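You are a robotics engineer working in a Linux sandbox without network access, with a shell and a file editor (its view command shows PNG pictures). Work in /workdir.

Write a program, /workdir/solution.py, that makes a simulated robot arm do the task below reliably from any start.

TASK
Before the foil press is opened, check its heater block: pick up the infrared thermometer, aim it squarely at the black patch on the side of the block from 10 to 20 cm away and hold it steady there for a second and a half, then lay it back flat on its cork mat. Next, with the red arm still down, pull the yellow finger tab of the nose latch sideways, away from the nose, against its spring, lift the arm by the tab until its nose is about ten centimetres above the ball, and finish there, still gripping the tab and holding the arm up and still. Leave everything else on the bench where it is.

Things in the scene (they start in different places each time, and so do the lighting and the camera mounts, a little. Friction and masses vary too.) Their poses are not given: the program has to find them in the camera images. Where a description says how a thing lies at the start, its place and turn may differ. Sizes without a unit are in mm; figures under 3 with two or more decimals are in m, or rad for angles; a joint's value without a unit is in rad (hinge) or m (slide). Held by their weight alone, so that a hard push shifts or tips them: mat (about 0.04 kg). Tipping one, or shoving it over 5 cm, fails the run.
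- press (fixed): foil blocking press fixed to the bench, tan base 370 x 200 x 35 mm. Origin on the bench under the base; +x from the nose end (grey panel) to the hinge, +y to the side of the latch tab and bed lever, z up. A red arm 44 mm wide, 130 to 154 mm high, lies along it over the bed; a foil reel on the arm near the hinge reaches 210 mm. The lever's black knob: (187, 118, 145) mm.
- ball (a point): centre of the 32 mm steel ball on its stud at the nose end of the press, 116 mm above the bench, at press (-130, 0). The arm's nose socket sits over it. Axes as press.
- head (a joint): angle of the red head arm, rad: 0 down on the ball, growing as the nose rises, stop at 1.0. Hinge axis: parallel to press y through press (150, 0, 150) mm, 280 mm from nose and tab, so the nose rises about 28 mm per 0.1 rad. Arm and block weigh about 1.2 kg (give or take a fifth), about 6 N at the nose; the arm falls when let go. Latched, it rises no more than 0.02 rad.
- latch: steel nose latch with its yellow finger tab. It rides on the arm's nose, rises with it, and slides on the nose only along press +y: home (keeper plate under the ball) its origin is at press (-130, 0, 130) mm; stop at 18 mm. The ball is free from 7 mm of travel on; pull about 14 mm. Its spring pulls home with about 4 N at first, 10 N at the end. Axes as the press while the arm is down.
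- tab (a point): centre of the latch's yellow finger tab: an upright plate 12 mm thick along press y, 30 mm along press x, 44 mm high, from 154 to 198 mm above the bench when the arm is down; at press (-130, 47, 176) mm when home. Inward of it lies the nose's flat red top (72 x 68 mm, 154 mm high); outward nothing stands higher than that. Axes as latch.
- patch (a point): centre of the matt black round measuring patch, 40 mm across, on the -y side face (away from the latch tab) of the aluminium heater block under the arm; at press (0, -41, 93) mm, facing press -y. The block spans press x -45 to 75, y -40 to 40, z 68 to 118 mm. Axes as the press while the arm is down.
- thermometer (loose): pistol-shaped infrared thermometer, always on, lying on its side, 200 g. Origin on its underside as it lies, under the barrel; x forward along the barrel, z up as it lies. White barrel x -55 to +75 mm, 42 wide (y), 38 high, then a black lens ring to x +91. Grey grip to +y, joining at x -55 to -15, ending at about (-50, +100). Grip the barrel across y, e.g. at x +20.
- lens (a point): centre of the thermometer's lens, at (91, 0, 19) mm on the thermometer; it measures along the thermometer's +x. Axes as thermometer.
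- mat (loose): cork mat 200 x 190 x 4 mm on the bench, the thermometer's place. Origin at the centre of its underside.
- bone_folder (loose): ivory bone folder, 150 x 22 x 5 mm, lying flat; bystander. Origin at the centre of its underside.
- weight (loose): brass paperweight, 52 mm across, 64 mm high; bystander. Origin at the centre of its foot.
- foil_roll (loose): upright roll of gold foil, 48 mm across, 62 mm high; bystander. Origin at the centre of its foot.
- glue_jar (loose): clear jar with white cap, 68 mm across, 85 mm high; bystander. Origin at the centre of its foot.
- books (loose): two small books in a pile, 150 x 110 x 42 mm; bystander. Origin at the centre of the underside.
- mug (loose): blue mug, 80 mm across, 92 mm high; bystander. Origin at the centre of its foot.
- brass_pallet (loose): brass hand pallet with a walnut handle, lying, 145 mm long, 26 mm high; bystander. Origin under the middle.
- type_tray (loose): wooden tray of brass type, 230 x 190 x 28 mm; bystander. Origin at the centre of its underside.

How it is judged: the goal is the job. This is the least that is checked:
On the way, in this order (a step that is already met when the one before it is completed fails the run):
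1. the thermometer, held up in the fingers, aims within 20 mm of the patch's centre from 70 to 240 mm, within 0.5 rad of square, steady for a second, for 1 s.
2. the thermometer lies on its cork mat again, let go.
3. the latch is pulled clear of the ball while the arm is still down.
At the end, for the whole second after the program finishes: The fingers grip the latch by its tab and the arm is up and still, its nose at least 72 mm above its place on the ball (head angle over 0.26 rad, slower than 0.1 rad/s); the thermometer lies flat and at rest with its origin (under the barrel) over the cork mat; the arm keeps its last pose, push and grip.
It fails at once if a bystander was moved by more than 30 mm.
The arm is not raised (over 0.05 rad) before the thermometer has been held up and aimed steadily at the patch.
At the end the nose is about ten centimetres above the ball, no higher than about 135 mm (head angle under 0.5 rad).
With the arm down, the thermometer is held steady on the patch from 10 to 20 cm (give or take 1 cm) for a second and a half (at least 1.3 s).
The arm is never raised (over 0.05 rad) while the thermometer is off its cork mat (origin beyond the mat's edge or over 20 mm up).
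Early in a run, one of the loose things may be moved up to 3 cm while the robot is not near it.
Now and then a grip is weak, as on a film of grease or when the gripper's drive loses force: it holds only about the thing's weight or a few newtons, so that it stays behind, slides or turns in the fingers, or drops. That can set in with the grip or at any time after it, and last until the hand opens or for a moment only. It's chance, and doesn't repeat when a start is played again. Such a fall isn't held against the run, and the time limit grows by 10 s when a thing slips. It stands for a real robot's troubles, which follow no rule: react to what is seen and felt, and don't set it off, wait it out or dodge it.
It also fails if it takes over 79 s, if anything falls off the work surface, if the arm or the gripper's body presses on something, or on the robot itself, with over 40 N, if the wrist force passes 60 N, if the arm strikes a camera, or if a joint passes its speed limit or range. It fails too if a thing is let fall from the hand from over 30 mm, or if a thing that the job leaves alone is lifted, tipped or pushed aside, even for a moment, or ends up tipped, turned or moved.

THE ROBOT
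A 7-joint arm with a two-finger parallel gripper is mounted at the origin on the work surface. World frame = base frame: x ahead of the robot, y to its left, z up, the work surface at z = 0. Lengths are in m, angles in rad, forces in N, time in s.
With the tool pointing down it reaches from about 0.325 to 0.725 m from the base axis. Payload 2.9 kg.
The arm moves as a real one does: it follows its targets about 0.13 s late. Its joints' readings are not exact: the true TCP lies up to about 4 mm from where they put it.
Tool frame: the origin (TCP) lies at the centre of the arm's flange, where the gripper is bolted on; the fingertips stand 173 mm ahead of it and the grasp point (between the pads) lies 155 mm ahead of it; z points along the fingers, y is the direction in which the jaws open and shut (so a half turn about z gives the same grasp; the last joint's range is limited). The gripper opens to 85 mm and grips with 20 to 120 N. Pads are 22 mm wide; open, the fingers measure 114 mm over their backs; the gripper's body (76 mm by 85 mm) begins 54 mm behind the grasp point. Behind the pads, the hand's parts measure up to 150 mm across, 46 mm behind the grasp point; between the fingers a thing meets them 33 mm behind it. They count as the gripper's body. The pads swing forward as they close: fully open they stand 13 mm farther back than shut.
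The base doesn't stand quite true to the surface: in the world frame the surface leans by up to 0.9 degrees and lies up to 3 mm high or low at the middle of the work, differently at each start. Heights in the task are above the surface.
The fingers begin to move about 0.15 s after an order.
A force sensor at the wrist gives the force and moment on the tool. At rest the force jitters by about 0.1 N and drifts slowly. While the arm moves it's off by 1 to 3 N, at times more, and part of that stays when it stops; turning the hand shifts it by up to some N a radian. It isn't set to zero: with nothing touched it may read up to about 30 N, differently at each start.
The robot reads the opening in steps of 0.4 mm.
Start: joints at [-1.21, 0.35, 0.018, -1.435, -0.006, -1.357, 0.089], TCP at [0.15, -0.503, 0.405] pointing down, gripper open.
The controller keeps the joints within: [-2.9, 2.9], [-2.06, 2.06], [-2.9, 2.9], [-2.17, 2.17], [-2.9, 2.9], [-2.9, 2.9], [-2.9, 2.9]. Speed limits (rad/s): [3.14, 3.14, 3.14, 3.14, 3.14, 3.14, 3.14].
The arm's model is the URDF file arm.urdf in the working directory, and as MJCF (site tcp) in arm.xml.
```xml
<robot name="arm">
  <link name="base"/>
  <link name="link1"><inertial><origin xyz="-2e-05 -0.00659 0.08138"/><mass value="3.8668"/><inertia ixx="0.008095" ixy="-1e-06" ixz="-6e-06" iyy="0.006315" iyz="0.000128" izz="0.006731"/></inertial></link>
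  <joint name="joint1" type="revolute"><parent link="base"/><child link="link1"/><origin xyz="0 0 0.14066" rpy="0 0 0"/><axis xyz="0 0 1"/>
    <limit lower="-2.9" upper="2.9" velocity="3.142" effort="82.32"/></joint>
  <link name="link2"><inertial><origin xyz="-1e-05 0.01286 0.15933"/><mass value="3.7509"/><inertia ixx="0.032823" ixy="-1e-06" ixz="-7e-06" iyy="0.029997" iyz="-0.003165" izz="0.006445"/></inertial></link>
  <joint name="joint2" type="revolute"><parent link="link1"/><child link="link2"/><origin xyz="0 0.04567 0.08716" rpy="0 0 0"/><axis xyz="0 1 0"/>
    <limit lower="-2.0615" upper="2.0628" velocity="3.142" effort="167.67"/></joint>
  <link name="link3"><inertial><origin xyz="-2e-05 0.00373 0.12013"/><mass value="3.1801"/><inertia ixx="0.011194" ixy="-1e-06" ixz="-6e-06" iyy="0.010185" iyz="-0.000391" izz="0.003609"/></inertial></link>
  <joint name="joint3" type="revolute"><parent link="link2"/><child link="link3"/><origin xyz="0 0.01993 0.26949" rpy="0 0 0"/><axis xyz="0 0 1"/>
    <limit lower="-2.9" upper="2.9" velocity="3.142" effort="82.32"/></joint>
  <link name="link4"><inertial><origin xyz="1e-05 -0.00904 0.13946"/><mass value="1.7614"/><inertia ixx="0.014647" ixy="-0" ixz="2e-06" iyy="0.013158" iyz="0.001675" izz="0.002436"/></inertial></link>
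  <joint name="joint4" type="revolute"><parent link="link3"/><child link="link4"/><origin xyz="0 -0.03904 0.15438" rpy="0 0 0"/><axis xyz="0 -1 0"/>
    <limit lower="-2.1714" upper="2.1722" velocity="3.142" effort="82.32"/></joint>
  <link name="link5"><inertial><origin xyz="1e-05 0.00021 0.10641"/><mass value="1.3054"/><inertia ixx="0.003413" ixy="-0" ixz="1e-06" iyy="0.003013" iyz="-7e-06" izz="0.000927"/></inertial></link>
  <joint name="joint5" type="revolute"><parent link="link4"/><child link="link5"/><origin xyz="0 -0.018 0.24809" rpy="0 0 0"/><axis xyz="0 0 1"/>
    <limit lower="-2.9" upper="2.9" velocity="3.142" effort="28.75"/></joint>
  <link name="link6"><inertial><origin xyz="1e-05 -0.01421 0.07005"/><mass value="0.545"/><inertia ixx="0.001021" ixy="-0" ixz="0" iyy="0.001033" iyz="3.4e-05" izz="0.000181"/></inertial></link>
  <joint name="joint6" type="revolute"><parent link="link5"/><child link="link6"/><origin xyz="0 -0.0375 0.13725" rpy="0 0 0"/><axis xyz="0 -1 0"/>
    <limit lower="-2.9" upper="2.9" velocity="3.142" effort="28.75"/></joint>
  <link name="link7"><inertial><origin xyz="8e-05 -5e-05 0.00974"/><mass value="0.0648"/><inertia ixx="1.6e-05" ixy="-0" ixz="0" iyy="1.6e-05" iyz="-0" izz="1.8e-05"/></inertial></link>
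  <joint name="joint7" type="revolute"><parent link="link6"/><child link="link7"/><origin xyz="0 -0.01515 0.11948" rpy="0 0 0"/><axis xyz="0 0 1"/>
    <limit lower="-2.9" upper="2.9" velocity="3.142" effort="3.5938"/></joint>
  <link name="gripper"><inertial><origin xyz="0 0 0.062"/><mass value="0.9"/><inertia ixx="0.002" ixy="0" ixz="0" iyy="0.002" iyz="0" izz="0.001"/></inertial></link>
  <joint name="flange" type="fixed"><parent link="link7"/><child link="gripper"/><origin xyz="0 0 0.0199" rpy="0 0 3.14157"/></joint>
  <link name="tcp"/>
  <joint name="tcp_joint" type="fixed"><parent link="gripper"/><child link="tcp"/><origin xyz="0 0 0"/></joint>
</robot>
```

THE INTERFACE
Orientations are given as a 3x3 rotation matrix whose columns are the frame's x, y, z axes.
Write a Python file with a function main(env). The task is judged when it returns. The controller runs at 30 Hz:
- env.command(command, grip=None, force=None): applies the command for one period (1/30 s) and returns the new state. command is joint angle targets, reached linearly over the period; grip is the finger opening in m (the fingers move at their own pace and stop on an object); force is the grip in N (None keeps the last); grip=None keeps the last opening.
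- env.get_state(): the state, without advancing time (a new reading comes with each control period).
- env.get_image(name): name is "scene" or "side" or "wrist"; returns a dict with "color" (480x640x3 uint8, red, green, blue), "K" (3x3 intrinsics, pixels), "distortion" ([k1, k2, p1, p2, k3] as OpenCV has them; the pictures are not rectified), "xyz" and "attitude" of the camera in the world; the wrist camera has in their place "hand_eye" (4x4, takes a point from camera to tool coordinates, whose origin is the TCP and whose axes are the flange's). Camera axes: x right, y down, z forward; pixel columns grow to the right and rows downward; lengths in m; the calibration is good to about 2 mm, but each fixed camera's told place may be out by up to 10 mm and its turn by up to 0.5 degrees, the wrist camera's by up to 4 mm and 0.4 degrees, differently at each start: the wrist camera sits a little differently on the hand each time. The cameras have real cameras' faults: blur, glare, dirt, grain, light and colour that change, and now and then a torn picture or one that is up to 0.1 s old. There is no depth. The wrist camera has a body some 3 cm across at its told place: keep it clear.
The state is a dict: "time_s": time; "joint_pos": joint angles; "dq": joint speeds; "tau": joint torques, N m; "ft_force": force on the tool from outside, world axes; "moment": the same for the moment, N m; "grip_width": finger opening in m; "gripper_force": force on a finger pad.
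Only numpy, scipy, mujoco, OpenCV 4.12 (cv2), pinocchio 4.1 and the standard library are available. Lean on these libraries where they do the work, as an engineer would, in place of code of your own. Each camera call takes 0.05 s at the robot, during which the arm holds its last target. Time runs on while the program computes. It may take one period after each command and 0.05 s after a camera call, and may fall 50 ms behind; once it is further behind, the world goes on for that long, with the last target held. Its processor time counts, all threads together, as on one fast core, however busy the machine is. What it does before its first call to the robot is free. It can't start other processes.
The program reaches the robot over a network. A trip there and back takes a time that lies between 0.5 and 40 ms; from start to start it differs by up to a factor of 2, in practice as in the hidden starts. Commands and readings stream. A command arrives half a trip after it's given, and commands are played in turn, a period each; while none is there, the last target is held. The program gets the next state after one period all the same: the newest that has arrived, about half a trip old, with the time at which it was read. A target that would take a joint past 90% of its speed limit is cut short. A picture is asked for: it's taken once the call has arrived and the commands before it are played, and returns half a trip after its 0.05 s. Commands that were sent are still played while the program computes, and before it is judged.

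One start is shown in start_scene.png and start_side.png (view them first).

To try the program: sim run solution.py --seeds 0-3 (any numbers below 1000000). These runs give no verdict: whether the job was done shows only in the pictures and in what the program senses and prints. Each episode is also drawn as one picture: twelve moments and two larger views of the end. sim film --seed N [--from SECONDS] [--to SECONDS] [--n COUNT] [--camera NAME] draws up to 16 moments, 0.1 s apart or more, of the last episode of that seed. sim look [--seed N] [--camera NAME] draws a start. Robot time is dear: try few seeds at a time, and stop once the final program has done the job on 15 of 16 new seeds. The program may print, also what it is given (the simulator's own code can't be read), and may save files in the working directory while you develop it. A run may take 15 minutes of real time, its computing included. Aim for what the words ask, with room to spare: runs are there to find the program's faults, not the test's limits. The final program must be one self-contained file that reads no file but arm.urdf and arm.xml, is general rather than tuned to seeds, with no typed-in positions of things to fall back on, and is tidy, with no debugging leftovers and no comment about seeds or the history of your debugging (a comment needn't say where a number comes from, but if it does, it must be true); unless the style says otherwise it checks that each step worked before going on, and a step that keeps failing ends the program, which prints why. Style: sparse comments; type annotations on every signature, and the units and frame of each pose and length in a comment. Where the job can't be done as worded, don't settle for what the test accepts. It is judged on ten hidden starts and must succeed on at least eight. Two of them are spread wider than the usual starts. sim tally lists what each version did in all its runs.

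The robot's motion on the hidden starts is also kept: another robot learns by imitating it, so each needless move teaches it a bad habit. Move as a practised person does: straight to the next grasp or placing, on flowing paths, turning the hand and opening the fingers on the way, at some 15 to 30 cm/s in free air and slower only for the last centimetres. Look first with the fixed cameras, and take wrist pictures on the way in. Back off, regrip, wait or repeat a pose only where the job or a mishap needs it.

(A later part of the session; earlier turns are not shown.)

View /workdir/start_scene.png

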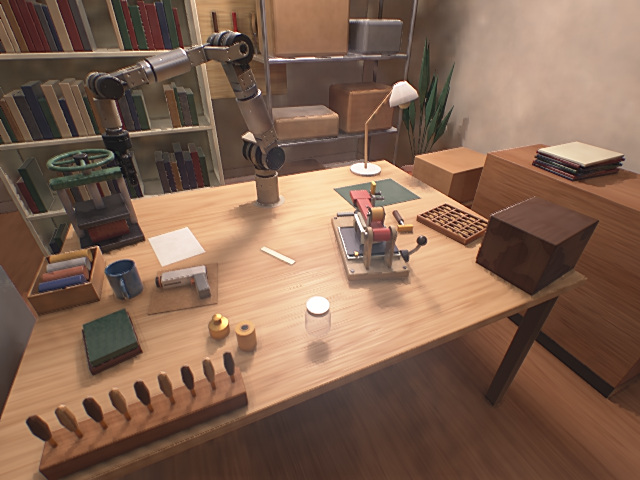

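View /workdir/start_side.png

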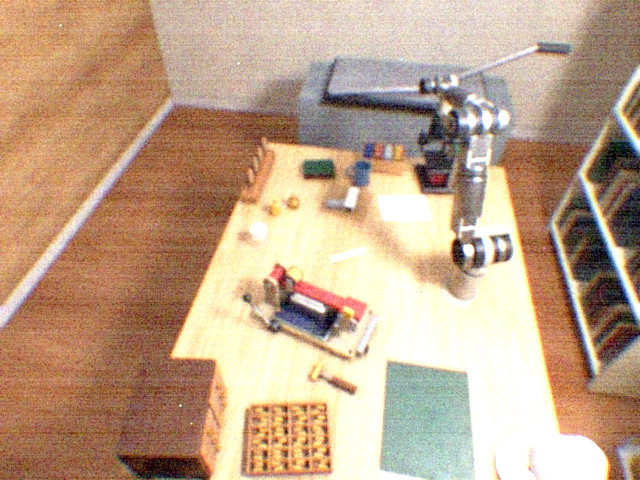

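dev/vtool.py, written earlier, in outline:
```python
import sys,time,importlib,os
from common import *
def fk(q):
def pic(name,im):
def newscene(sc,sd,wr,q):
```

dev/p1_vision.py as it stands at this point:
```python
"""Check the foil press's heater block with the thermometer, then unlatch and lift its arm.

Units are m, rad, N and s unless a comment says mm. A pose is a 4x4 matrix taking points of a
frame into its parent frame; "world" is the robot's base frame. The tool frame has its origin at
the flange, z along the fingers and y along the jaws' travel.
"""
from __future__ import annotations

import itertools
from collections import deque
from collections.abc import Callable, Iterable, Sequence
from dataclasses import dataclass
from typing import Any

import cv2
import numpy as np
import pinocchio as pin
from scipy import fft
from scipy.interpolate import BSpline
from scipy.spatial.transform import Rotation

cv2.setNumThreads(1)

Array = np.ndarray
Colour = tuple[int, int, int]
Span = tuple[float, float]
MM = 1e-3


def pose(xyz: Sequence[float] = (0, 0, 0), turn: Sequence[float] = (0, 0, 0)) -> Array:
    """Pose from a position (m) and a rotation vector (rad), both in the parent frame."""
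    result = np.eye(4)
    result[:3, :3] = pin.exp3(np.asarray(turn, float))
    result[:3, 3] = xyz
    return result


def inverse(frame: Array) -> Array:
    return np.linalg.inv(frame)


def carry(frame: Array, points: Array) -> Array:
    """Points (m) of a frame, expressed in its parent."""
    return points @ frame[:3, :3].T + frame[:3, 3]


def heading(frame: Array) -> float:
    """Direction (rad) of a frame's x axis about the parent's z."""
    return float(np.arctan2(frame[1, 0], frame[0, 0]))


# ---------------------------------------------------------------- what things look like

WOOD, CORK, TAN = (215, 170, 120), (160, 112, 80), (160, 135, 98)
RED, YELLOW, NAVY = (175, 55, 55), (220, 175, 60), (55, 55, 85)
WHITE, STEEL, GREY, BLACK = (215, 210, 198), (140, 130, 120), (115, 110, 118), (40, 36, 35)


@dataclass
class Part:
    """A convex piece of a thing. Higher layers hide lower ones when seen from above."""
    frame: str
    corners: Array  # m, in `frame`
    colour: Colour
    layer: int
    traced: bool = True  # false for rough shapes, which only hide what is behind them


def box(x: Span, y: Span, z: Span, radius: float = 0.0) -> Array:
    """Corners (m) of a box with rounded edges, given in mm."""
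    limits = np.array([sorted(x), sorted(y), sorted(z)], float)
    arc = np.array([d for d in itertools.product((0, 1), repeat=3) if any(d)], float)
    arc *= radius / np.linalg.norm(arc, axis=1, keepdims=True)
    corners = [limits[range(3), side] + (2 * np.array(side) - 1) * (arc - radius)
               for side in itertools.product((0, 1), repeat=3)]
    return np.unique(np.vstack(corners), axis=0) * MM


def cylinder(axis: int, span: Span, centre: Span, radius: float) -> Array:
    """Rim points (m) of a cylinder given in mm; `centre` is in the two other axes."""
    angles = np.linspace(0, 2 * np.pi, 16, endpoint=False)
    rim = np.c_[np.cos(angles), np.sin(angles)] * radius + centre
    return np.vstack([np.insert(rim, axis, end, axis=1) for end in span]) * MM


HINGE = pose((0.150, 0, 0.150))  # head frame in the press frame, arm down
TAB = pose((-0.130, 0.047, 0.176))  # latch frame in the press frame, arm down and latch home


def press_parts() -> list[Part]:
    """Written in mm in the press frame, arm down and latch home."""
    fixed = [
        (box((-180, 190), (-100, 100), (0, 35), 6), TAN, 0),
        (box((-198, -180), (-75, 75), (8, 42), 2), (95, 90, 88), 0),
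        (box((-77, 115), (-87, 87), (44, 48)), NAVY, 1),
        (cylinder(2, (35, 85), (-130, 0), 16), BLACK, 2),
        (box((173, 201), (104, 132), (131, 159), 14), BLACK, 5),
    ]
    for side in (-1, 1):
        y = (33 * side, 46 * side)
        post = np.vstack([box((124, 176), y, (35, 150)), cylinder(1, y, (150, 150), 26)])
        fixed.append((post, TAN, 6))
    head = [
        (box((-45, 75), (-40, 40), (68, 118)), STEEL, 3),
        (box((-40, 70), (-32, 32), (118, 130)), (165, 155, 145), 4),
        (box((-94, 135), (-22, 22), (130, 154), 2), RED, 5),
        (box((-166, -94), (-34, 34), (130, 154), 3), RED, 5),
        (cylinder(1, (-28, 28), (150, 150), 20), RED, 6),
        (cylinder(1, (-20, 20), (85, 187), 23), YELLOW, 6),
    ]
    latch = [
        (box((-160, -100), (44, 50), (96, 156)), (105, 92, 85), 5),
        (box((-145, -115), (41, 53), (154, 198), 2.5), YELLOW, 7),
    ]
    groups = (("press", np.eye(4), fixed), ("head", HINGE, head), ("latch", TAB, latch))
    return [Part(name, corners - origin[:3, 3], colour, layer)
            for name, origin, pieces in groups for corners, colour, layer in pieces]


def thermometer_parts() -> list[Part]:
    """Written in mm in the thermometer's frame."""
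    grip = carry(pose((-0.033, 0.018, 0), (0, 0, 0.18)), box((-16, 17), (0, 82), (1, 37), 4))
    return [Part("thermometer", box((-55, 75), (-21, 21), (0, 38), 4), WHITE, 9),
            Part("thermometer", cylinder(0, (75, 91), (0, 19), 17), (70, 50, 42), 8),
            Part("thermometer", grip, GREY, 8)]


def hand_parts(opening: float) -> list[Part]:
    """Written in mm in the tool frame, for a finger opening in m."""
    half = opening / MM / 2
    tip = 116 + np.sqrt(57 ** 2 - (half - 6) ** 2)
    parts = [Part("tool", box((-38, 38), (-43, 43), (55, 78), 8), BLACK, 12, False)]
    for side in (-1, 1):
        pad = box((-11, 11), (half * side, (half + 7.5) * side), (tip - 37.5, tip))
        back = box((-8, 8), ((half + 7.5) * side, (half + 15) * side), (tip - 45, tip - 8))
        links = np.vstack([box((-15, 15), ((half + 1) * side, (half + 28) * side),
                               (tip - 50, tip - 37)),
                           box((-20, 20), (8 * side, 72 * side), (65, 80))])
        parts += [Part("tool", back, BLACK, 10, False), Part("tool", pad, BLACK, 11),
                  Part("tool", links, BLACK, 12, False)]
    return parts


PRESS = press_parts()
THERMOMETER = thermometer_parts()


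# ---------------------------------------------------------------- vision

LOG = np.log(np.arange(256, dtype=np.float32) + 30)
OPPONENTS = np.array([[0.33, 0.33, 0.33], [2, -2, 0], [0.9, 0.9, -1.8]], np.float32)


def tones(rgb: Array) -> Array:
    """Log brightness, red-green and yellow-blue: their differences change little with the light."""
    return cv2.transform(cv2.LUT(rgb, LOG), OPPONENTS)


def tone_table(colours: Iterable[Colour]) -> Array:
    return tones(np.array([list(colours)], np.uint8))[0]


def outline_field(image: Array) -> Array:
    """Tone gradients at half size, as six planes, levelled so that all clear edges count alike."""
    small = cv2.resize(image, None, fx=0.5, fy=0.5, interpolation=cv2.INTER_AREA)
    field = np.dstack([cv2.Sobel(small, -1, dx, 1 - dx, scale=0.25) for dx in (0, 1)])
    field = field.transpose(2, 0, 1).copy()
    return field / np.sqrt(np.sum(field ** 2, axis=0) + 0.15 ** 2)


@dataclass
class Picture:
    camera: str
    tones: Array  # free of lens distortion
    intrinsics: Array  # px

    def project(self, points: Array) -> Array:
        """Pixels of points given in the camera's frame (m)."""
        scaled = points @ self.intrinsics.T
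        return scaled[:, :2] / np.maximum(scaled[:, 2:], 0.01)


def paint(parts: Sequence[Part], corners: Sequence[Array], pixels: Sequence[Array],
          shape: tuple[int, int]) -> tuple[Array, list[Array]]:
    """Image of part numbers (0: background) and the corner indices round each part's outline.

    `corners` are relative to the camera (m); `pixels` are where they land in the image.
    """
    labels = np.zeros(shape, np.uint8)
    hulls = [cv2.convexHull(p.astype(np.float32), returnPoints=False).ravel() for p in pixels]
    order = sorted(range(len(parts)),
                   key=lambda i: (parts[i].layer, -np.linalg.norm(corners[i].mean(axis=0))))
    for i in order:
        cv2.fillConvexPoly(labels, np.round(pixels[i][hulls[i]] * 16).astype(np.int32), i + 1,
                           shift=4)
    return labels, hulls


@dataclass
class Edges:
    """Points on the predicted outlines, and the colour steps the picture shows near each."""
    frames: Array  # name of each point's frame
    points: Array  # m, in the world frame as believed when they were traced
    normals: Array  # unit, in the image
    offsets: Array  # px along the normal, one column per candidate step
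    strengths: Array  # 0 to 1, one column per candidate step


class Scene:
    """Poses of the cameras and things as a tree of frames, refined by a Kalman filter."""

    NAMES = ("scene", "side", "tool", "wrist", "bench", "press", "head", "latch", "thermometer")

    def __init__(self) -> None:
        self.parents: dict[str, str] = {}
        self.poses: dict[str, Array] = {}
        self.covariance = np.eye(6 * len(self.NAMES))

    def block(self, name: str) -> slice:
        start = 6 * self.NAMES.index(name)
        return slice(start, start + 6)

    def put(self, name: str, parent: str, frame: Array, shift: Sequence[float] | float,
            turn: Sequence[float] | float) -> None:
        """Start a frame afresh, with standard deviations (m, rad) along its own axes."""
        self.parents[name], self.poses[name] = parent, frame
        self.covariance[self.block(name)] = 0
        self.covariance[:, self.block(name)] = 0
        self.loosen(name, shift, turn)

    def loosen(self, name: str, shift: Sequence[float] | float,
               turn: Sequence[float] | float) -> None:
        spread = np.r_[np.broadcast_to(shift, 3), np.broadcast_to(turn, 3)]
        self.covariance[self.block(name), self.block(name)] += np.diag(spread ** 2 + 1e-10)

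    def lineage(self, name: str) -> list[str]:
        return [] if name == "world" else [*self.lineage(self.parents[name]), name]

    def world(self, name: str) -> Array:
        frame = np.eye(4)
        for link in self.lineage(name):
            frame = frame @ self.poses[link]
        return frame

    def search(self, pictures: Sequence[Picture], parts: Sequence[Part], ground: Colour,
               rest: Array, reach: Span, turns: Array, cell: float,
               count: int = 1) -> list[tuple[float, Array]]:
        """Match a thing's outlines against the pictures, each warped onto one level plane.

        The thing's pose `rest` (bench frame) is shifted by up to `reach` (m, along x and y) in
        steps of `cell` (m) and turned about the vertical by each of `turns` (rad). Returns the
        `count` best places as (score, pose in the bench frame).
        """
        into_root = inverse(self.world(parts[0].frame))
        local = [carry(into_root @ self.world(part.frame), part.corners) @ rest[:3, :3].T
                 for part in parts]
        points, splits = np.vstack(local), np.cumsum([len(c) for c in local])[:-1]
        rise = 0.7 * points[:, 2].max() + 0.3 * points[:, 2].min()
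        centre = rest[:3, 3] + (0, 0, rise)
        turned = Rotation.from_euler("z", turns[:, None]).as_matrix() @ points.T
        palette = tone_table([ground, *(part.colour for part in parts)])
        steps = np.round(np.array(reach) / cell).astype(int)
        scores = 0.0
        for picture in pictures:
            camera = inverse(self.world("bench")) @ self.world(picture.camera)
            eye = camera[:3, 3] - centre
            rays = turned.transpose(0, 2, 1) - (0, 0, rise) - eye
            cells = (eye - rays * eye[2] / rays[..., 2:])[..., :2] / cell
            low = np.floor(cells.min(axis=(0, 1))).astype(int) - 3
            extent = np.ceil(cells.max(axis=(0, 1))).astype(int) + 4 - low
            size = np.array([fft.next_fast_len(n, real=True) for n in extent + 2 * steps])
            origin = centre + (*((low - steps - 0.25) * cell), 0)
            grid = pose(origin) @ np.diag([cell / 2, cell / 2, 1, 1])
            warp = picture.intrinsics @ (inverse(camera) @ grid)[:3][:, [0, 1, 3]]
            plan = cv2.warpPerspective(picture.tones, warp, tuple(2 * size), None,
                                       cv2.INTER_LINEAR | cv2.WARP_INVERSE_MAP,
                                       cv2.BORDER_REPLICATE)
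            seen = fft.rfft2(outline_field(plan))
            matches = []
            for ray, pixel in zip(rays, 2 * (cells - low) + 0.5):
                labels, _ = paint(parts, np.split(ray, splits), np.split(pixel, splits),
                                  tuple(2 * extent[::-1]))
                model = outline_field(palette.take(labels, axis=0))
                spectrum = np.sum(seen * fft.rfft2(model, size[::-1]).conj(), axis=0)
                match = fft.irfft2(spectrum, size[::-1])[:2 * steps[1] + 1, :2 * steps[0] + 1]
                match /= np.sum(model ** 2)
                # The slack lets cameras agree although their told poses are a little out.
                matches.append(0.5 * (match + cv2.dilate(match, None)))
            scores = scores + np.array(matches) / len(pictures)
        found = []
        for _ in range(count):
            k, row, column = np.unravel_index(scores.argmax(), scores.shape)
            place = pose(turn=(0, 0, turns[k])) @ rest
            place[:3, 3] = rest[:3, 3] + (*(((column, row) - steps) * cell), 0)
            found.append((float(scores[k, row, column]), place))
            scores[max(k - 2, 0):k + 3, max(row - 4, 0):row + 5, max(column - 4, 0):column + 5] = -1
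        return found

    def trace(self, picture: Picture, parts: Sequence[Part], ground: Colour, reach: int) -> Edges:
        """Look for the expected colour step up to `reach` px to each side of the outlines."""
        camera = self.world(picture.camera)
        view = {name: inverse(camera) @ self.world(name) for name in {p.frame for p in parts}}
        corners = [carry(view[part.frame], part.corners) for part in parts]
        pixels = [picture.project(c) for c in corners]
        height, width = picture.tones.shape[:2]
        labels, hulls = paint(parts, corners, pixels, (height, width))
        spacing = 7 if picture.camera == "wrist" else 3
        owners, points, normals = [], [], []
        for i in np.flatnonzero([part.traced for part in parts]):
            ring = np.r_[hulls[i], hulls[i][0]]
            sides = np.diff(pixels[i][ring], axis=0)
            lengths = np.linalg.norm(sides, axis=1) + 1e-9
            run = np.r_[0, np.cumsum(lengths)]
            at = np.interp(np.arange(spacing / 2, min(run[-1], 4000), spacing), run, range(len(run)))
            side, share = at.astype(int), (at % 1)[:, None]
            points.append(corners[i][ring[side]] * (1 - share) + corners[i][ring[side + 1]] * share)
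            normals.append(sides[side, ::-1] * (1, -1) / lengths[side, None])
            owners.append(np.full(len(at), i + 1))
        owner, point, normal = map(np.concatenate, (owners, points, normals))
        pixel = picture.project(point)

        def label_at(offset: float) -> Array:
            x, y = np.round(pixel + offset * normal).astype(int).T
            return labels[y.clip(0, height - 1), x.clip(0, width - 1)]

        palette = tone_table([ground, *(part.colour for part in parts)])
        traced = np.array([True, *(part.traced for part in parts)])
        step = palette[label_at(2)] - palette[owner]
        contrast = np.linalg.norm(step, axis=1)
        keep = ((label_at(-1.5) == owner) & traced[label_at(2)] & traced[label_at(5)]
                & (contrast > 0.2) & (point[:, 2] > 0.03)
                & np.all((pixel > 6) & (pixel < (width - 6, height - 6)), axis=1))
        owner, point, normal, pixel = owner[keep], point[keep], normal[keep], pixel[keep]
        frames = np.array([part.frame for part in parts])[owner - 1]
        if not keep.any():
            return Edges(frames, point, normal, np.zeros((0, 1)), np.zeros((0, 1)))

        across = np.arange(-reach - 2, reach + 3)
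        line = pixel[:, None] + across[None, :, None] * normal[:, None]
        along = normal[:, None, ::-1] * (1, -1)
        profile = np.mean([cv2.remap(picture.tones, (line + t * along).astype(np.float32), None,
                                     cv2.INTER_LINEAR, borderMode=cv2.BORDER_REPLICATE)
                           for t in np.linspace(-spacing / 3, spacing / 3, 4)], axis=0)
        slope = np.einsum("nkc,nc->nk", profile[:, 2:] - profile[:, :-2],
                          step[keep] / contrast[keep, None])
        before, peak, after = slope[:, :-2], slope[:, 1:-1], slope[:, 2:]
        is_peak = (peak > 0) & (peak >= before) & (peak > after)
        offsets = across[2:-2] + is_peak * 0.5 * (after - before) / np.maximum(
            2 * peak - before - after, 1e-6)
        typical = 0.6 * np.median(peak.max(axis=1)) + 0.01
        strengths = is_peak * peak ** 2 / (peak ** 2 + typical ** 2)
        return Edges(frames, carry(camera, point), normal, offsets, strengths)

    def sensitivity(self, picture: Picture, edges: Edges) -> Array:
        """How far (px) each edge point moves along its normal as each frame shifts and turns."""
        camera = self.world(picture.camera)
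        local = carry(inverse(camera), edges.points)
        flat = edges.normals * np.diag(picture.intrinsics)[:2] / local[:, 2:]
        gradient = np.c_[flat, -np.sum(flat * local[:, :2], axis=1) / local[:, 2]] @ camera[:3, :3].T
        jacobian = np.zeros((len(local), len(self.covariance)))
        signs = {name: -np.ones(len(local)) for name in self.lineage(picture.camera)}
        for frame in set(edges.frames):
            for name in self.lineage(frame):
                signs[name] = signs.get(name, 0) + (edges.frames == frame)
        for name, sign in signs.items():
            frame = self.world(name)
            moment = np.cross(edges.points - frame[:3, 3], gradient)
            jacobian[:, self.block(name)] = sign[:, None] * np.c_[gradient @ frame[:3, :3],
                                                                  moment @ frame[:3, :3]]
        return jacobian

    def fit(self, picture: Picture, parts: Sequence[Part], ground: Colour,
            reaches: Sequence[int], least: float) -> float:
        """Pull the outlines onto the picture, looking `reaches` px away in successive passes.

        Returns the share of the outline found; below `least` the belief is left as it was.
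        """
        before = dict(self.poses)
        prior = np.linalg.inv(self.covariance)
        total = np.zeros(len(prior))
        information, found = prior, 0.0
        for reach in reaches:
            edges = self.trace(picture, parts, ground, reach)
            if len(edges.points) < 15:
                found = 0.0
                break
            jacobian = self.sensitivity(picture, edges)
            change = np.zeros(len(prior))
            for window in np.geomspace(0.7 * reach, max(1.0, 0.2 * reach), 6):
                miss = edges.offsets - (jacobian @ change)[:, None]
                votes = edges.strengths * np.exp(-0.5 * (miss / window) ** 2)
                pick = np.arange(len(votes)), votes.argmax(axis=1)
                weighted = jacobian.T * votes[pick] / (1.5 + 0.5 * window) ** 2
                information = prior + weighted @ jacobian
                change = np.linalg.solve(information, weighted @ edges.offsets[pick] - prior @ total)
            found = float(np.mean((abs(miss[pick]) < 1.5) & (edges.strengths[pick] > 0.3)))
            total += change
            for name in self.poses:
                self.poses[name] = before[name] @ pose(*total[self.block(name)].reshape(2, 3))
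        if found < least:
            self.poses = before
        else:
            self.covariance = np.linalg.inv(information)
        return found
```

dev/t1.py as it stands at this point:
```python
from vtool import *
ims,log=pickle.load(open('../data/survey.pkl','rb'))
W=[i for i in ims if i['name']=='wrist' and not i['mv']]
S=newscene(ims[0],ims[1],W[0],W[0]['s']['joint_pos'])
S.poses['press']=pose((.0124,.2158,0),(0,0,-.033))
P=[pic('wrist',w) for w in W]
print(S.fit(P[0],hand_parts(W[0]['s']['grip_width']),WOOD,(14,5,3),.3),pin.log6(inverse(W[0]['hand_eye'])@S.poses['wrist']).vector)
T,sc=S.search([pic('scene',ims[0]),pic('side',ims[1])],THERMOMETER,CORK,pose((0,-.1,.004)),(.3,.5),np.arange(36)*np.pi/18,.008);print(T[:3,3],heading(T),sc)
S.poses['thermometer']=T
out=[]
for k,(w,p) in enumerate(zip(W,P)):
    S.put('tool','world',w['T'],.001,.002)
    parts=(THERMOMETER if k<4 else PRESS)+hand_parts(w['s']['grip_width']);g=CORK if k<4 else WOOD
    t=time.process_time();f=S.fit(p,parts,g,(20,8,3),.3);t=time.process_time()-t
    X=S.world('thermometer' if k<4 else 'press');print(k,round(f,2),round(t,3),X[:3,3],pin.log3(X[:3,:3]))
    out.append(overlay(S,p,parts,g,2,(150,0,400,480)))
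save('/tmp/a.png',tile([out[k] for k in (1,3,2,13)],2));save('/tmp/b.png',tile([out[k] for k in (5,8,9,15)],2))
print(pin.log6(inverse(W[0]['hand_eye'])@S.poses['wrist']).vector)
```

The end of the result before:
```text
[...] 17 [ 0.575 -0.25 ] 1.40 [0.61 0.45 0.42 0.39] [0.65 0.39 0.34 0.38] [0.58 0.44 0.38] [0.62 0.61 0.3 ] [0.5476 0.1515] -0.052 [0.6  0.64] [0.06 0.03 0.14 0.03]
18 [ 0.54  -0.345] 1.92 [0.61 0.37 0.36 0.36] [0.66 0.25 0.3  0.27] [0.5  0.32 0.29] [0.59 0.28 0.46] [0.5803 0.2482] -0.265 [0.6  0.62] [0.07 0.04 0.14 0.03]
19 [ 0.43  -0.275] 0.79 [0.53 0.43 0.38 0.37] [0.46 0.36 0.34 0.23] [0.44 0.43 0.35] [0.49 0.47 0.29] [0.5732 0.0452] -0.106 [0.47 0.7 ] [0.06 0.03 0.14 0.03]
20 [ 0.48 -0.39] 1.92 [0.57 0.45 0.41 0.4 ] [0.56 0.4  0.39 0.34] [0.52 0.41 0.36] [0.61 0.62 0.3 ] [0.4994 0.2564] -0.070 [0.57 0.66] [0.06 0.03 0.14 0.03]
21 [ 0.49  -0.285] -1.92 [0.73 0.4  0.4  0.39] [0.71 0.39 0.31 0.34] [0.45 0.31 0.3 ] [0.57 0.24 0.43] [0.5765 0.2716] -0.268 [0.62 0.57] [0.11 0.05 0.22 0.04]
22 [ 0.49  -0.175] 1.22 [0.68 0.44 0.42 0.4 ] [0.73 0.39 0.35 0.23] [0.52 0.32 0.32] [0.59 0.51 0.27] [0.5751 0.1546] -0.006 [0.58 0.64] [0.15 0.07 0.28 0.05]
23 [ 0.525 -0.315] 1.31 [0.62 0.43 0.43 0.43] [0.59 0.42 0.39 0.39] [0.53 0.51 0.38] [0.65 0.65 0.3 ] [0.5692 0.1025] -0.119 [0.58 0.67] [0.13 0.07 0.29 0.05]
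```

```bash
cd /workdir/dev; export OMP_NUM_THREADS=1 OPENBLAS_NUM_THREADS=1; cat > t4.py <<'E'
from vtool import *
import inspect
def mk(e0,k,w):
    def f(image):
        small = cv2.resize(image, None, fx=0.5, fy=0.5, interpolation=cv2.INTER_AREA)
        field = np.dstack([cv2.Sobel(small, -1, dx, 1 - dx, scale=0.25) for dx in (0, 1)]).transpose(2, 0, 1).copy()
        p=np.sum(field**2,axis=0)
        return field/np.sqrt(p+e0**2+k*cv2.blur(p,(w,w)))
    return f
DD=[]
for s in range(24):
    d=load(s);DD.append((newscene(d['scene'][0],d['side'][0],d['wrist'][0],d['state']['joint_pos']),[pic(n,d[n][0]) for n in('scene','side')]))
for a in((.15,0,3),(.08,0,3),(.04,0,3),(.04,.5,7),(.06,.3,7),(.03,1,7),(.04,.5,13)):
    V.outline_field=mk(*a);M=[]
    for S,P in DD:
        C=S.search(P,THERMOMETER,CORK,pose((0,0,.004)),(.3,.6),np.arange(24)*np.pi/12,.010,4)
        F=[S.search(P,THERMOMETER,CORK,T,(.018,.018),np.linspace(-.18,.18,5),.006)[0] for _,T in C]
        c=np.array([x[0] for x in C]);f=np.array([x[0] for x in F]);M.append([c[0]/c[1],f[0]/f[1:].max(),(c+f)[0]/(c+f)[1:].max(),f[0],f[1:].max()])
    M=np.array(M);print(a,M.min(0).round(2),M.argmin(0),np.median(M,0).round(2),M[:,4].max().round(2))
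E
python t4.py
```

```text
(0.15, 0, 3) [1.22 0.94 1.18 0.35 0.3 ] [ 9 16 16 16 18] [1.54 1.71 1.63 0.65 0.38] 0.43
(0.08, 0, 3) [1.16 1.   1.21 0.4  0.29] [ 9 16 19 16  5] [1.42 1.68 1.57 0.67 0.4 ] 0.47
(0.04, 0, 3) [1.1  1.01 1.17 0.43 0.32] [ 9 16 20 16  5] [1.36 1.57 1.48 0.68 0.42] 0.51
(0.04, 0.5, 7) [1.12 0.95 1.16 0.43 0.32] [ 9 16 16 16  5] [1.44 1.69 1.56 0.69 0.42] 0.49
(0.06, 0.3, 7) [1.14 0.97 1.18 0.42 0.31] [ 9 16 16 16  5] [1.44 1.68 1.59 0.69 0.4 ] 0.48
(0.03, 1, 7) [1.11 0.92 1.13 0.42 0.32] [ 9 16 16 16  5] [1.44 1.67 1.56 0.67 0.41] 0.48
(0.04, 0.5, 13) [1.15 0.94 1.14 0.41 0.32] [ 9 16 16 16  5] [1.42 1.7  1.56 0.67 0.39] 0.48
```

```bash
cd /workdir/dev; export OMP_NUM_THREADS=1 OPENBLAS_NUM_THREADS=1; cat > t5.py <<'E'
from vtool import *
o=[]
for s in (16,19,9):
    d=load(s);S=newscene(d['scene'][0],d['side'][0],d['wrist'][0],d['state']['joint_pos']);P=[pic(n,d[n][0]) for n in('scene','side')]
    C=S.search(P,THERMOMETER,CORK,pose((0,0,.004)),(.3,.6),np.arange(24)*np.pi/12,.010,4);S.poses['thermometer']=C[0][1]
    o+=[overlay(S,p,THERMOMETER,CORK,4,size=(100,80)) for p in P]
    for p in P:
        f,T=S.search([p],THERMOMETER,CORK,C[0][1],(.03,.03),np.linspace(-.18,.18,5),.006)[0];print(s,f,T[:2,3],heading(T),C[0][1][:2,3])
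save('/tmp/a.png',tile(o,2))
E
python t5.py
```

View /tmp/a.png

```text
16 0.5925437808036804 [ 0.014 -0.282] 1.1371975511965977 [ 0.02 -0.3 ]
16 0.5782415866851807 [ 0.02  -0.318] 1.1371975511965977 [ 0.02 -0.3 ]
19 0.6699935793876648 [-0.088 -0.27 ] 0.7853981633974483 [-0.07 -0.27]
19 0.6499866843223572 [-0.058 -0.276] 0.7853981633974483 [-0.07 -0.27]
9 0.4587874114513397 [ 0.08  -0.226] 1.3089969389957472 [ 0.08 -0.22]
9 0.7505267858505249 [ 0.092 -0.214] 1.3089969389957472 [ 0.08 -0.22]
```

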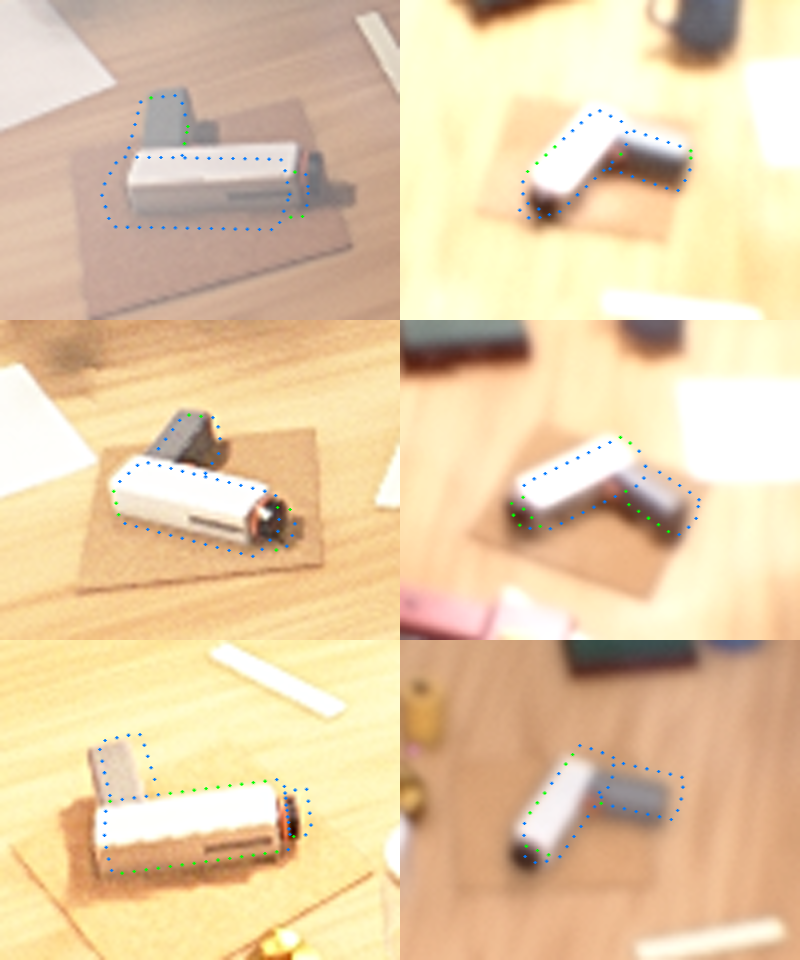

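```bash
cd /workdir/dev; export OMP_NUM_THREADS=1 OPENBLAS_NUM_THREADS=1; python - <<'E'
s=open('p1_vision.py').read()
s=s.replace("matches.append(0.5 * (match + cv2.dilate(match, None)))","matches.append(0.3 * match + 0.7 * cv2.dilate(match, slack))")
s=s.replace("        scores = 0.0\n","        slack = np.ones((2 * round(0.011 / cell) * (len(pictures) > 1) + 1,) * 2, np.uint8)\n        scores = 0.0\n")
s=s.replace("+ 0.15 ** 2)","+ 0.12 ** 2)")
a=s.index("def hand_parts");b=s.index("PRESS = press_parts")
s=s[:a]+'''def hand_parts(opening: float, trace_pads: bool = False) -> list[Part]:
    """As the wrist camera sees them, in mm in the tool frame, for a finger opening in m."""
    half = opening / MM / 2 - 0.65
    tip = 112.1 + np.sqrt(57 ** 2 - (half - 6) ** 2)
    parts = [Part("tool", box((-38, 38), (-43, 43), (55, 78), 8), BLACK, 12, False)]
    for side in (-1, 1):
        pad = box((-10, 10), (half * side, (half + 7.5) * side), (tip - 37.5, tip))
        back = box((-9, 9), ((half + 7.5) * side, (half + 15) * side), (tip - 45, tip - 5))
        links = np.vstack([box((-15, 15), ((half + 1) * side, (half + 28) * side),
                               (tip - 50, tip - 35)),
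                           box((-20, 20), (8 * side, 72 * side), (65, 80))])
        parts += [Part("tool", back, BLACK, 10, False), Part("tool", pad, BLACK, 11, trace_pads),
                  Part("tool", links, BLACK, 12, False)]
    return parts


'''+s[b:]
open('p1_vision.py','w').write(s)
E
cat > t6.py <<'E'
from vtool import *
JAR=[Part('thermometer',cylinder(2,(73,85),(0,0),33),WHITE,1)]
for s in range(24):
    d=load(s);S=newscene(d['scene'][0],d['side'][0],d['wrist'][0],d['state']['joint_pos']);P=[pic(n,d[n][0]) for n in('scene','side')]
    CQ=S.search(P,PRESS,WOOD,pose(),(.3,.5),np.arange(24)*np.pi/12,.02,2)
    FQ=[S.search(P,PRESS,WOOD,Q,(.04,.04),np.linspace(-.18,.18,7),.008)[0] for _,Q in CQ];S.put('press','bench',max(FQ,key=lambda f:f[0])[1],(.015,.015,0),(0,0,.05))
    f=[S.fit(p,PRESS,WOOD,(8,4,2),0) for p in P[::-1]]
    C=S.search(P,THERMOMETER,CORK,pose((0,0,.004)),(.3,.6),np.arange(24)*np.pi/12,.010,4)
    F=[S.search(P,THERMOMETER,CORK,T,(.018,.018),np.linspace(-.18,.18,5),.006)[0] for _,T in C]
    J=S.search(P,JAR,WOOD,pose((.15,-.1,0)),(.25,.3),np.zeros(1),.008,2);sc=lambda L:np.round([l[0] for l in L],2)
    print(s,np.round(f,2),sc(C),sc(F),sc(J),(J[0][1][:2,3]+(.5,0)).round(2),(inverse(S.poses['press'])@J[0][1])[:2,3].round(2),(inverse(S.poses['press'])@F[0][1])[:2,3].round(2))
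ims,log=pickle.load(open('../data/survey.pkl','rb'))
W=[i for i in ims if i['name']=='wrist'];t=np.array([l[1]['time_s'] for l in log]);Z=np.array([fk(l[1]['joint_pos'])[2,3] for l in log])
S=newscene(ims[0],ims[1],W[0],W[0]['s']['joint_pos']);S.poses['thermometer']=pose((-.062,-.238,.004),(0,0,1.41));S.poses['press']=pose((.0104,.2158,0),(0,0,-.036))
S.fit(pic('wrist',W[0]),hand_parts(.0855,True),WOOD,(20,6,3),0)
for ks,parts,g in(((0,4,1,2,3),THERMOMETER,CORK),((13,17,18,14,15,16),PRESS,WOOD)):
  for k in ks:
    w=W[k];S.put('tool','world',w['T'],(.001,.001,.01 if w['mv'] else .0005),.002)
    f=S.fit(pic('wrist',w),parts+hand_parts(w['s']['grip_width']),g,(20,8,3),0)
    print(k,w['mv'],round(f,2),'z vis %.4f before %.4f after %.4f'%(S.poses['tool'][2,3],fk(w['s0']['joint_pos'])[2,3],w['T'][2,3]),S.world('bench')[2,3])
F=np.array([l[1]['ft_force'] for l in log])
for i in range(50,140,3): print(round(t[i],2),(F[i]-F[0]).round(1),((fk(log[i][1]['joint_pos'])-fk(log[i][0]))[:3,3]*1e3).round(1))
print([(round(l[1]['time_s'],2),round(l[1]['grip_width'],4)) for l in log[-78:-50]])
E
python t6.py
```

```text
0 [0.63 0.61] [0.73 0.42 0.4  0.39] [0.76 0.4  0.36 0.41] [0.77 0.42] [ 0.73 -0.27] [ 0.29 -0.37] [ 0.13 -0.54]
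1 [0.52 0.66] [0.7  0.45 0.4  0.39] [0.79 0.42 0.34 0.37] [0.77 0.39] [ 0.78 -0.28] [ 0.12 -0.46] [-0.09 -0.57]
2 [0.61 0.67] [0.63 0.46 0.41 0.41] [0.72 0.43 0.35 0.4 ] [0.77 0.54] [ 0.83 -0.21] [ 0.31 -0.21] [ 0.15 -0.3 ]
3 [0.52 0.61] [0.65 0.47 0.43 0.42] [0.73 0.45 0.42 0.44] [0.74 0.4 ] [ 0.83 -0.09] [ 0.32 -0.29] [-0.05 -0.46]
4 [0.58 0.69] [0.63 0.45 0.43 0.43] [0.67 0.48 0.34 0.4 ] [0.8  0.43] [ 0.78 -0.12] [ 0.24 -0.19] [ 0.06 -0.38]
5 [0.49 0.63] [0.53 0.33 0.33 0.32] [0.57 0.29 0.28 0.28] [0.61 0.42] [ 0.78 -0.11] [ 0.28 -0.32] [-0.04 -0.47]
6 [0.59 0.72] [0.69 0.43 0.41 0.39] [0.73 0.41 0.4  0.31] [0.74 0.47] [ 0.8  -0.21] [ 0.26 -0.33] [ 0.05 -0.48]
7 [0.59 0.65] [0.66 0.4  0.39 0.39] [0.71 0.45 0.38 0.39] [0.7 0.4] [ 0.74 -0.21] [ 0.29 -0.37] [ 0.07 -0.55]
8 [0.62 0.64] [0.55 0.42 0.36 0.36] [0.65 0.41 0.35 0.36] [0.58 0.44] [ 0.76 -0.36] [ 0.19 -0.49] [-0.09 -0.41]
9 [0.55 0.59] [0.55 0.48 0.45 0.42] [0.61 0.43 0.39 0.34] [0.68 0.44] [ 0.74 -0.08] [ 0.17 -0.29] [ 0.01 -0.43]
10 [0.62 0.57] [0.68 0.41 0.4  0.39] [0.73 0.4  0.34 0.29] [0.76 0.39] [ 0.79 -0.37] [ 0.34 -0.53] [ 0.13 -0.45]
11 [0.56 0.68] [0.53 0.43 0.4  0.4 ] [0.56 0.33 0.39 0.41] [0.8 0.4] [ 0.75 -0.23] [ 0.19 -0.37] [-0.18 -0.52]
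12 [0.47 0.62] [0.66 0.4  0.39 0.38] [0.72 0.3  0.4  0.38] [0.84 0.48] [ 0.84 -0.08] [ 0.23 -0.2 ] [-0.1  -0.35]
13 [0.52 0.64] [0.61 0.42 0.4  0.4 ] [0.69 0.39 0.34 0.35] [0.81 0.47] [ 0.75 -0.37] [ 0.15 -0.65] [-0.19 -0.69]
14 [0.55 0.62] [0.73 0.45 0.44 0.42] [0.78 0.44 0.4  0.37] [0.84 0.48] [ 0.78 -0.24] [ 0.28 -0.25] [ 0.02 -0.33]
15 [0.53 0.66] [0.69 0.4  0.39 0.38] [0.73 0.37 0.38 0.41] [0.78 0.46] [ 0.78 -0.24] [ 0.28 -0.31] [-0.   -0.39]
16 [0.53 0.63] [0.59 0.35 0.35 0.34] [0.56 0.38 0.33 0.31] [0.73 0.46] [ 0.81 -0.08] [ 0.28 -0.32] [ 0.   -0.56]
17 [0.61 0.64] [0.64 0.46 0.44 0.39] [0.71 0.44 0.41 0.38] [0.74 0.47] [ 0.79 -0.27] [ 0.26 -0.41] [ 0.05 -0.4 ]
18 [0.61 0.62] [0.64 0.39 0.38 0.38] [0.69 0.3  0.32 0.31] [0.71 0.41] [ 0.75 -0.37] [ 0.32 -0.56] [ 0.12 -0.59]
19 [0.5 0.7] [0.61 0.45 0.4  0.38] [0.66 0.4  0.36 0.32] [0.85 0.47] [ 0.83 -0.12] [ 0.28 -0.13] [-0.11 -0.33]
20 [0.56 0.65] [0.6  0.49 0.43 0.42] [0.63 0.45 0.42 0.45] [0.8  0.51] [ 0.79 -0.1 ] [ 0.32 -0.33] [ 0.03 -0.65]
21 [0.61 0.59] [0.73 0.44 0.42 0.41] [0.73 0.43 0.41 0.41] [0.76 0.38] [ 0.75 -0.22] [ 0.3  -0.43] [ 0.07 -0.56]
22 [0.57 0.65] [0.69 0.46 0.43 0.42] [0.75 0.43 0.41 0.32] [0.86 0.45] [ 0.71 -0.32] [ 0.13 -0.48] [-0.08 -0.33]
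23 [0.6  0.66] [0.69 0.44 0.43 0.43] [0.73 0.43 0.42 0.42] [0.77 0.4 ] [ 0.79 -0.13] [ 0.25 -0.2 ] [ 0.   -0.42]
0 False 0.76 z vis 0.3552 before 0.3550 after 0.3550 -0.002830022942703322
4 False 0.7 z vis 0.2554 before 0.2553 after 0.2552 -0.0036927946864521886
1 True 0.81 z vis 0.3502 before 0.3496 after 0.3443 -0.003802268524784378
2 True 0.81 z vis 0.3255 before 0.3262 after 0.3168 -0.003877027993038237
3 True 0.81 z vis 0.2965 before 0.2960 after 0.2880 -0.0038961490846044357
13 False 0.5 z vis 0.3785 before 0.3780 after 0.3780 -0.005465638969208438
17 True 0.41 z vis 0.4510 before 0.4508 after 0.4456 -0.005388634713662288
18 False 0.45 z vis 0.4252 before 0.4250 after 0.4250 -0.005490917389254853
14 False 0.52 z vis 0.4849 before 0.4848 after 0.4848 -0.005493343864208866
15 True 0.53 z vis 0.4802 before 0.4803 after 0.4771 -0.0054627192636332094
16 True 0.48 z vis 0.4672 before 0.4683 after 0.4642 -0.005422937625344844
1.81 [ 1.  -0.1 -0.7] [-14.6  -8.2   2.8]
1.91 [ 0.7 -0.1 -0.8] [-10.   -3.8   2.1]
2.01 [ 0.4  0.5 -0.4] [-5.6 -0.8  1.5]
2.11 [ 0.1  0.2 -0.2] [-2.4  0.5  0.9]
2.21 [ 0.1 -0.  -0.3] [-1.1  0.5  0.4]
2.31 [ 0.2 -0.  -0.4] [-0.6  0.2  0.2]
2.41 [ 0.  -0.1 -0.1] [-0.4  0.   0. ]
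2.56 [ 0.1 -0.1 -0.3] [-0.2 -0.   0.2]
2.66 [ 0.1 -0.  -0.4] [-0.  -0.1  3.2]
2.76 [0.1 0.2 0.4] [ 1.1 -0.7 10.5]
2.91 [-0.2  0.1 -1.8] [ 1.2 -0.7 11.8]
3.01 [ 0.1 -0.3  0.5] [ 0.9 -0.6 19.7]
3.17 [-0.1  0.3 -0.2] [ 0.5 -0.4 16.3]
3.27 [ 0.4 -0.  -0.2] [ 0.7 -0.6 20. ]
3.42 [0.2 0.  0.5] [ 0.4 -0.5 13.5]
3.52 [ 0.   0.1 -0.3] [ 0.3 -0.4  9.7]
3.62 [ 0.3  0.  -0.9] [ 0.1 -0.2  4. ]
3.72 [ 0.2 -0.  -0.4] [ 0.  -0.1  1. ]
3.82 [ 0.4  0.1 -0.1] [ 0.  -0.1  0.4]
3.92 [ 0.2  0.1 -0.2] [ 0.  -0.1  0.3]
4.08 [ 0.   0.1 -0.2] [-0.  -0.   0.2]
4.18 [ 0.1  0.2 -0.1] [ 0.8  0.  -0.1]
4.28 [0.8 0.  0.2] [ 3.5  0.1 -2.2]
4.38 [ 0.4 -0.3 -0.4] [ 6.9  0.1 -5. ]
4.47 [0.5 0.3 0.1] [10.5  0.  -5.1]
4.58 [ 0.6 -0.  -0.1] [13.1 -0.1 -5.3]
4.68 [ 0.5  0.1 -0.3] [14.3  0.1 -5.5]
4.78 [ 0.  -0.1 -0.6] [14.2  0.1 -5.2]
4.88 [ 0.4  0.7 -0.7] [12.5  0.  -4.7]
4.97 [-0.2  0.2 -0.4] [ 9.5  0.  -3.9]
[(24.68, 0.0499), (24.72, 0.0499), (24.75, 0.0499), (24.78, 0.0499), (24.87, 0.0499), (24.9, 0.0499), (24.93, 0.0499), (24.97, 0.0499), (25.0, 0.0487), (25.03, 0.044), (25.07, 0.0392), (25.1, 0.0341), (25.13, 0.0293), (25.17, 0.0242), (25.2, 0.0194), (25.23, 0.0143), (25.27, 0.0123), (25.3, 0.0119), (25.33, 0.0119), (25.37, 0.0119), (25.4, 0.0119), (25.43, 0.0119), (25.47, 0.0119), (25.5, 0.0119), (25.53, 0.0119), (25.57, 0.0119), (25.6, 0.0119), (25.63, 0.0119)]
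```

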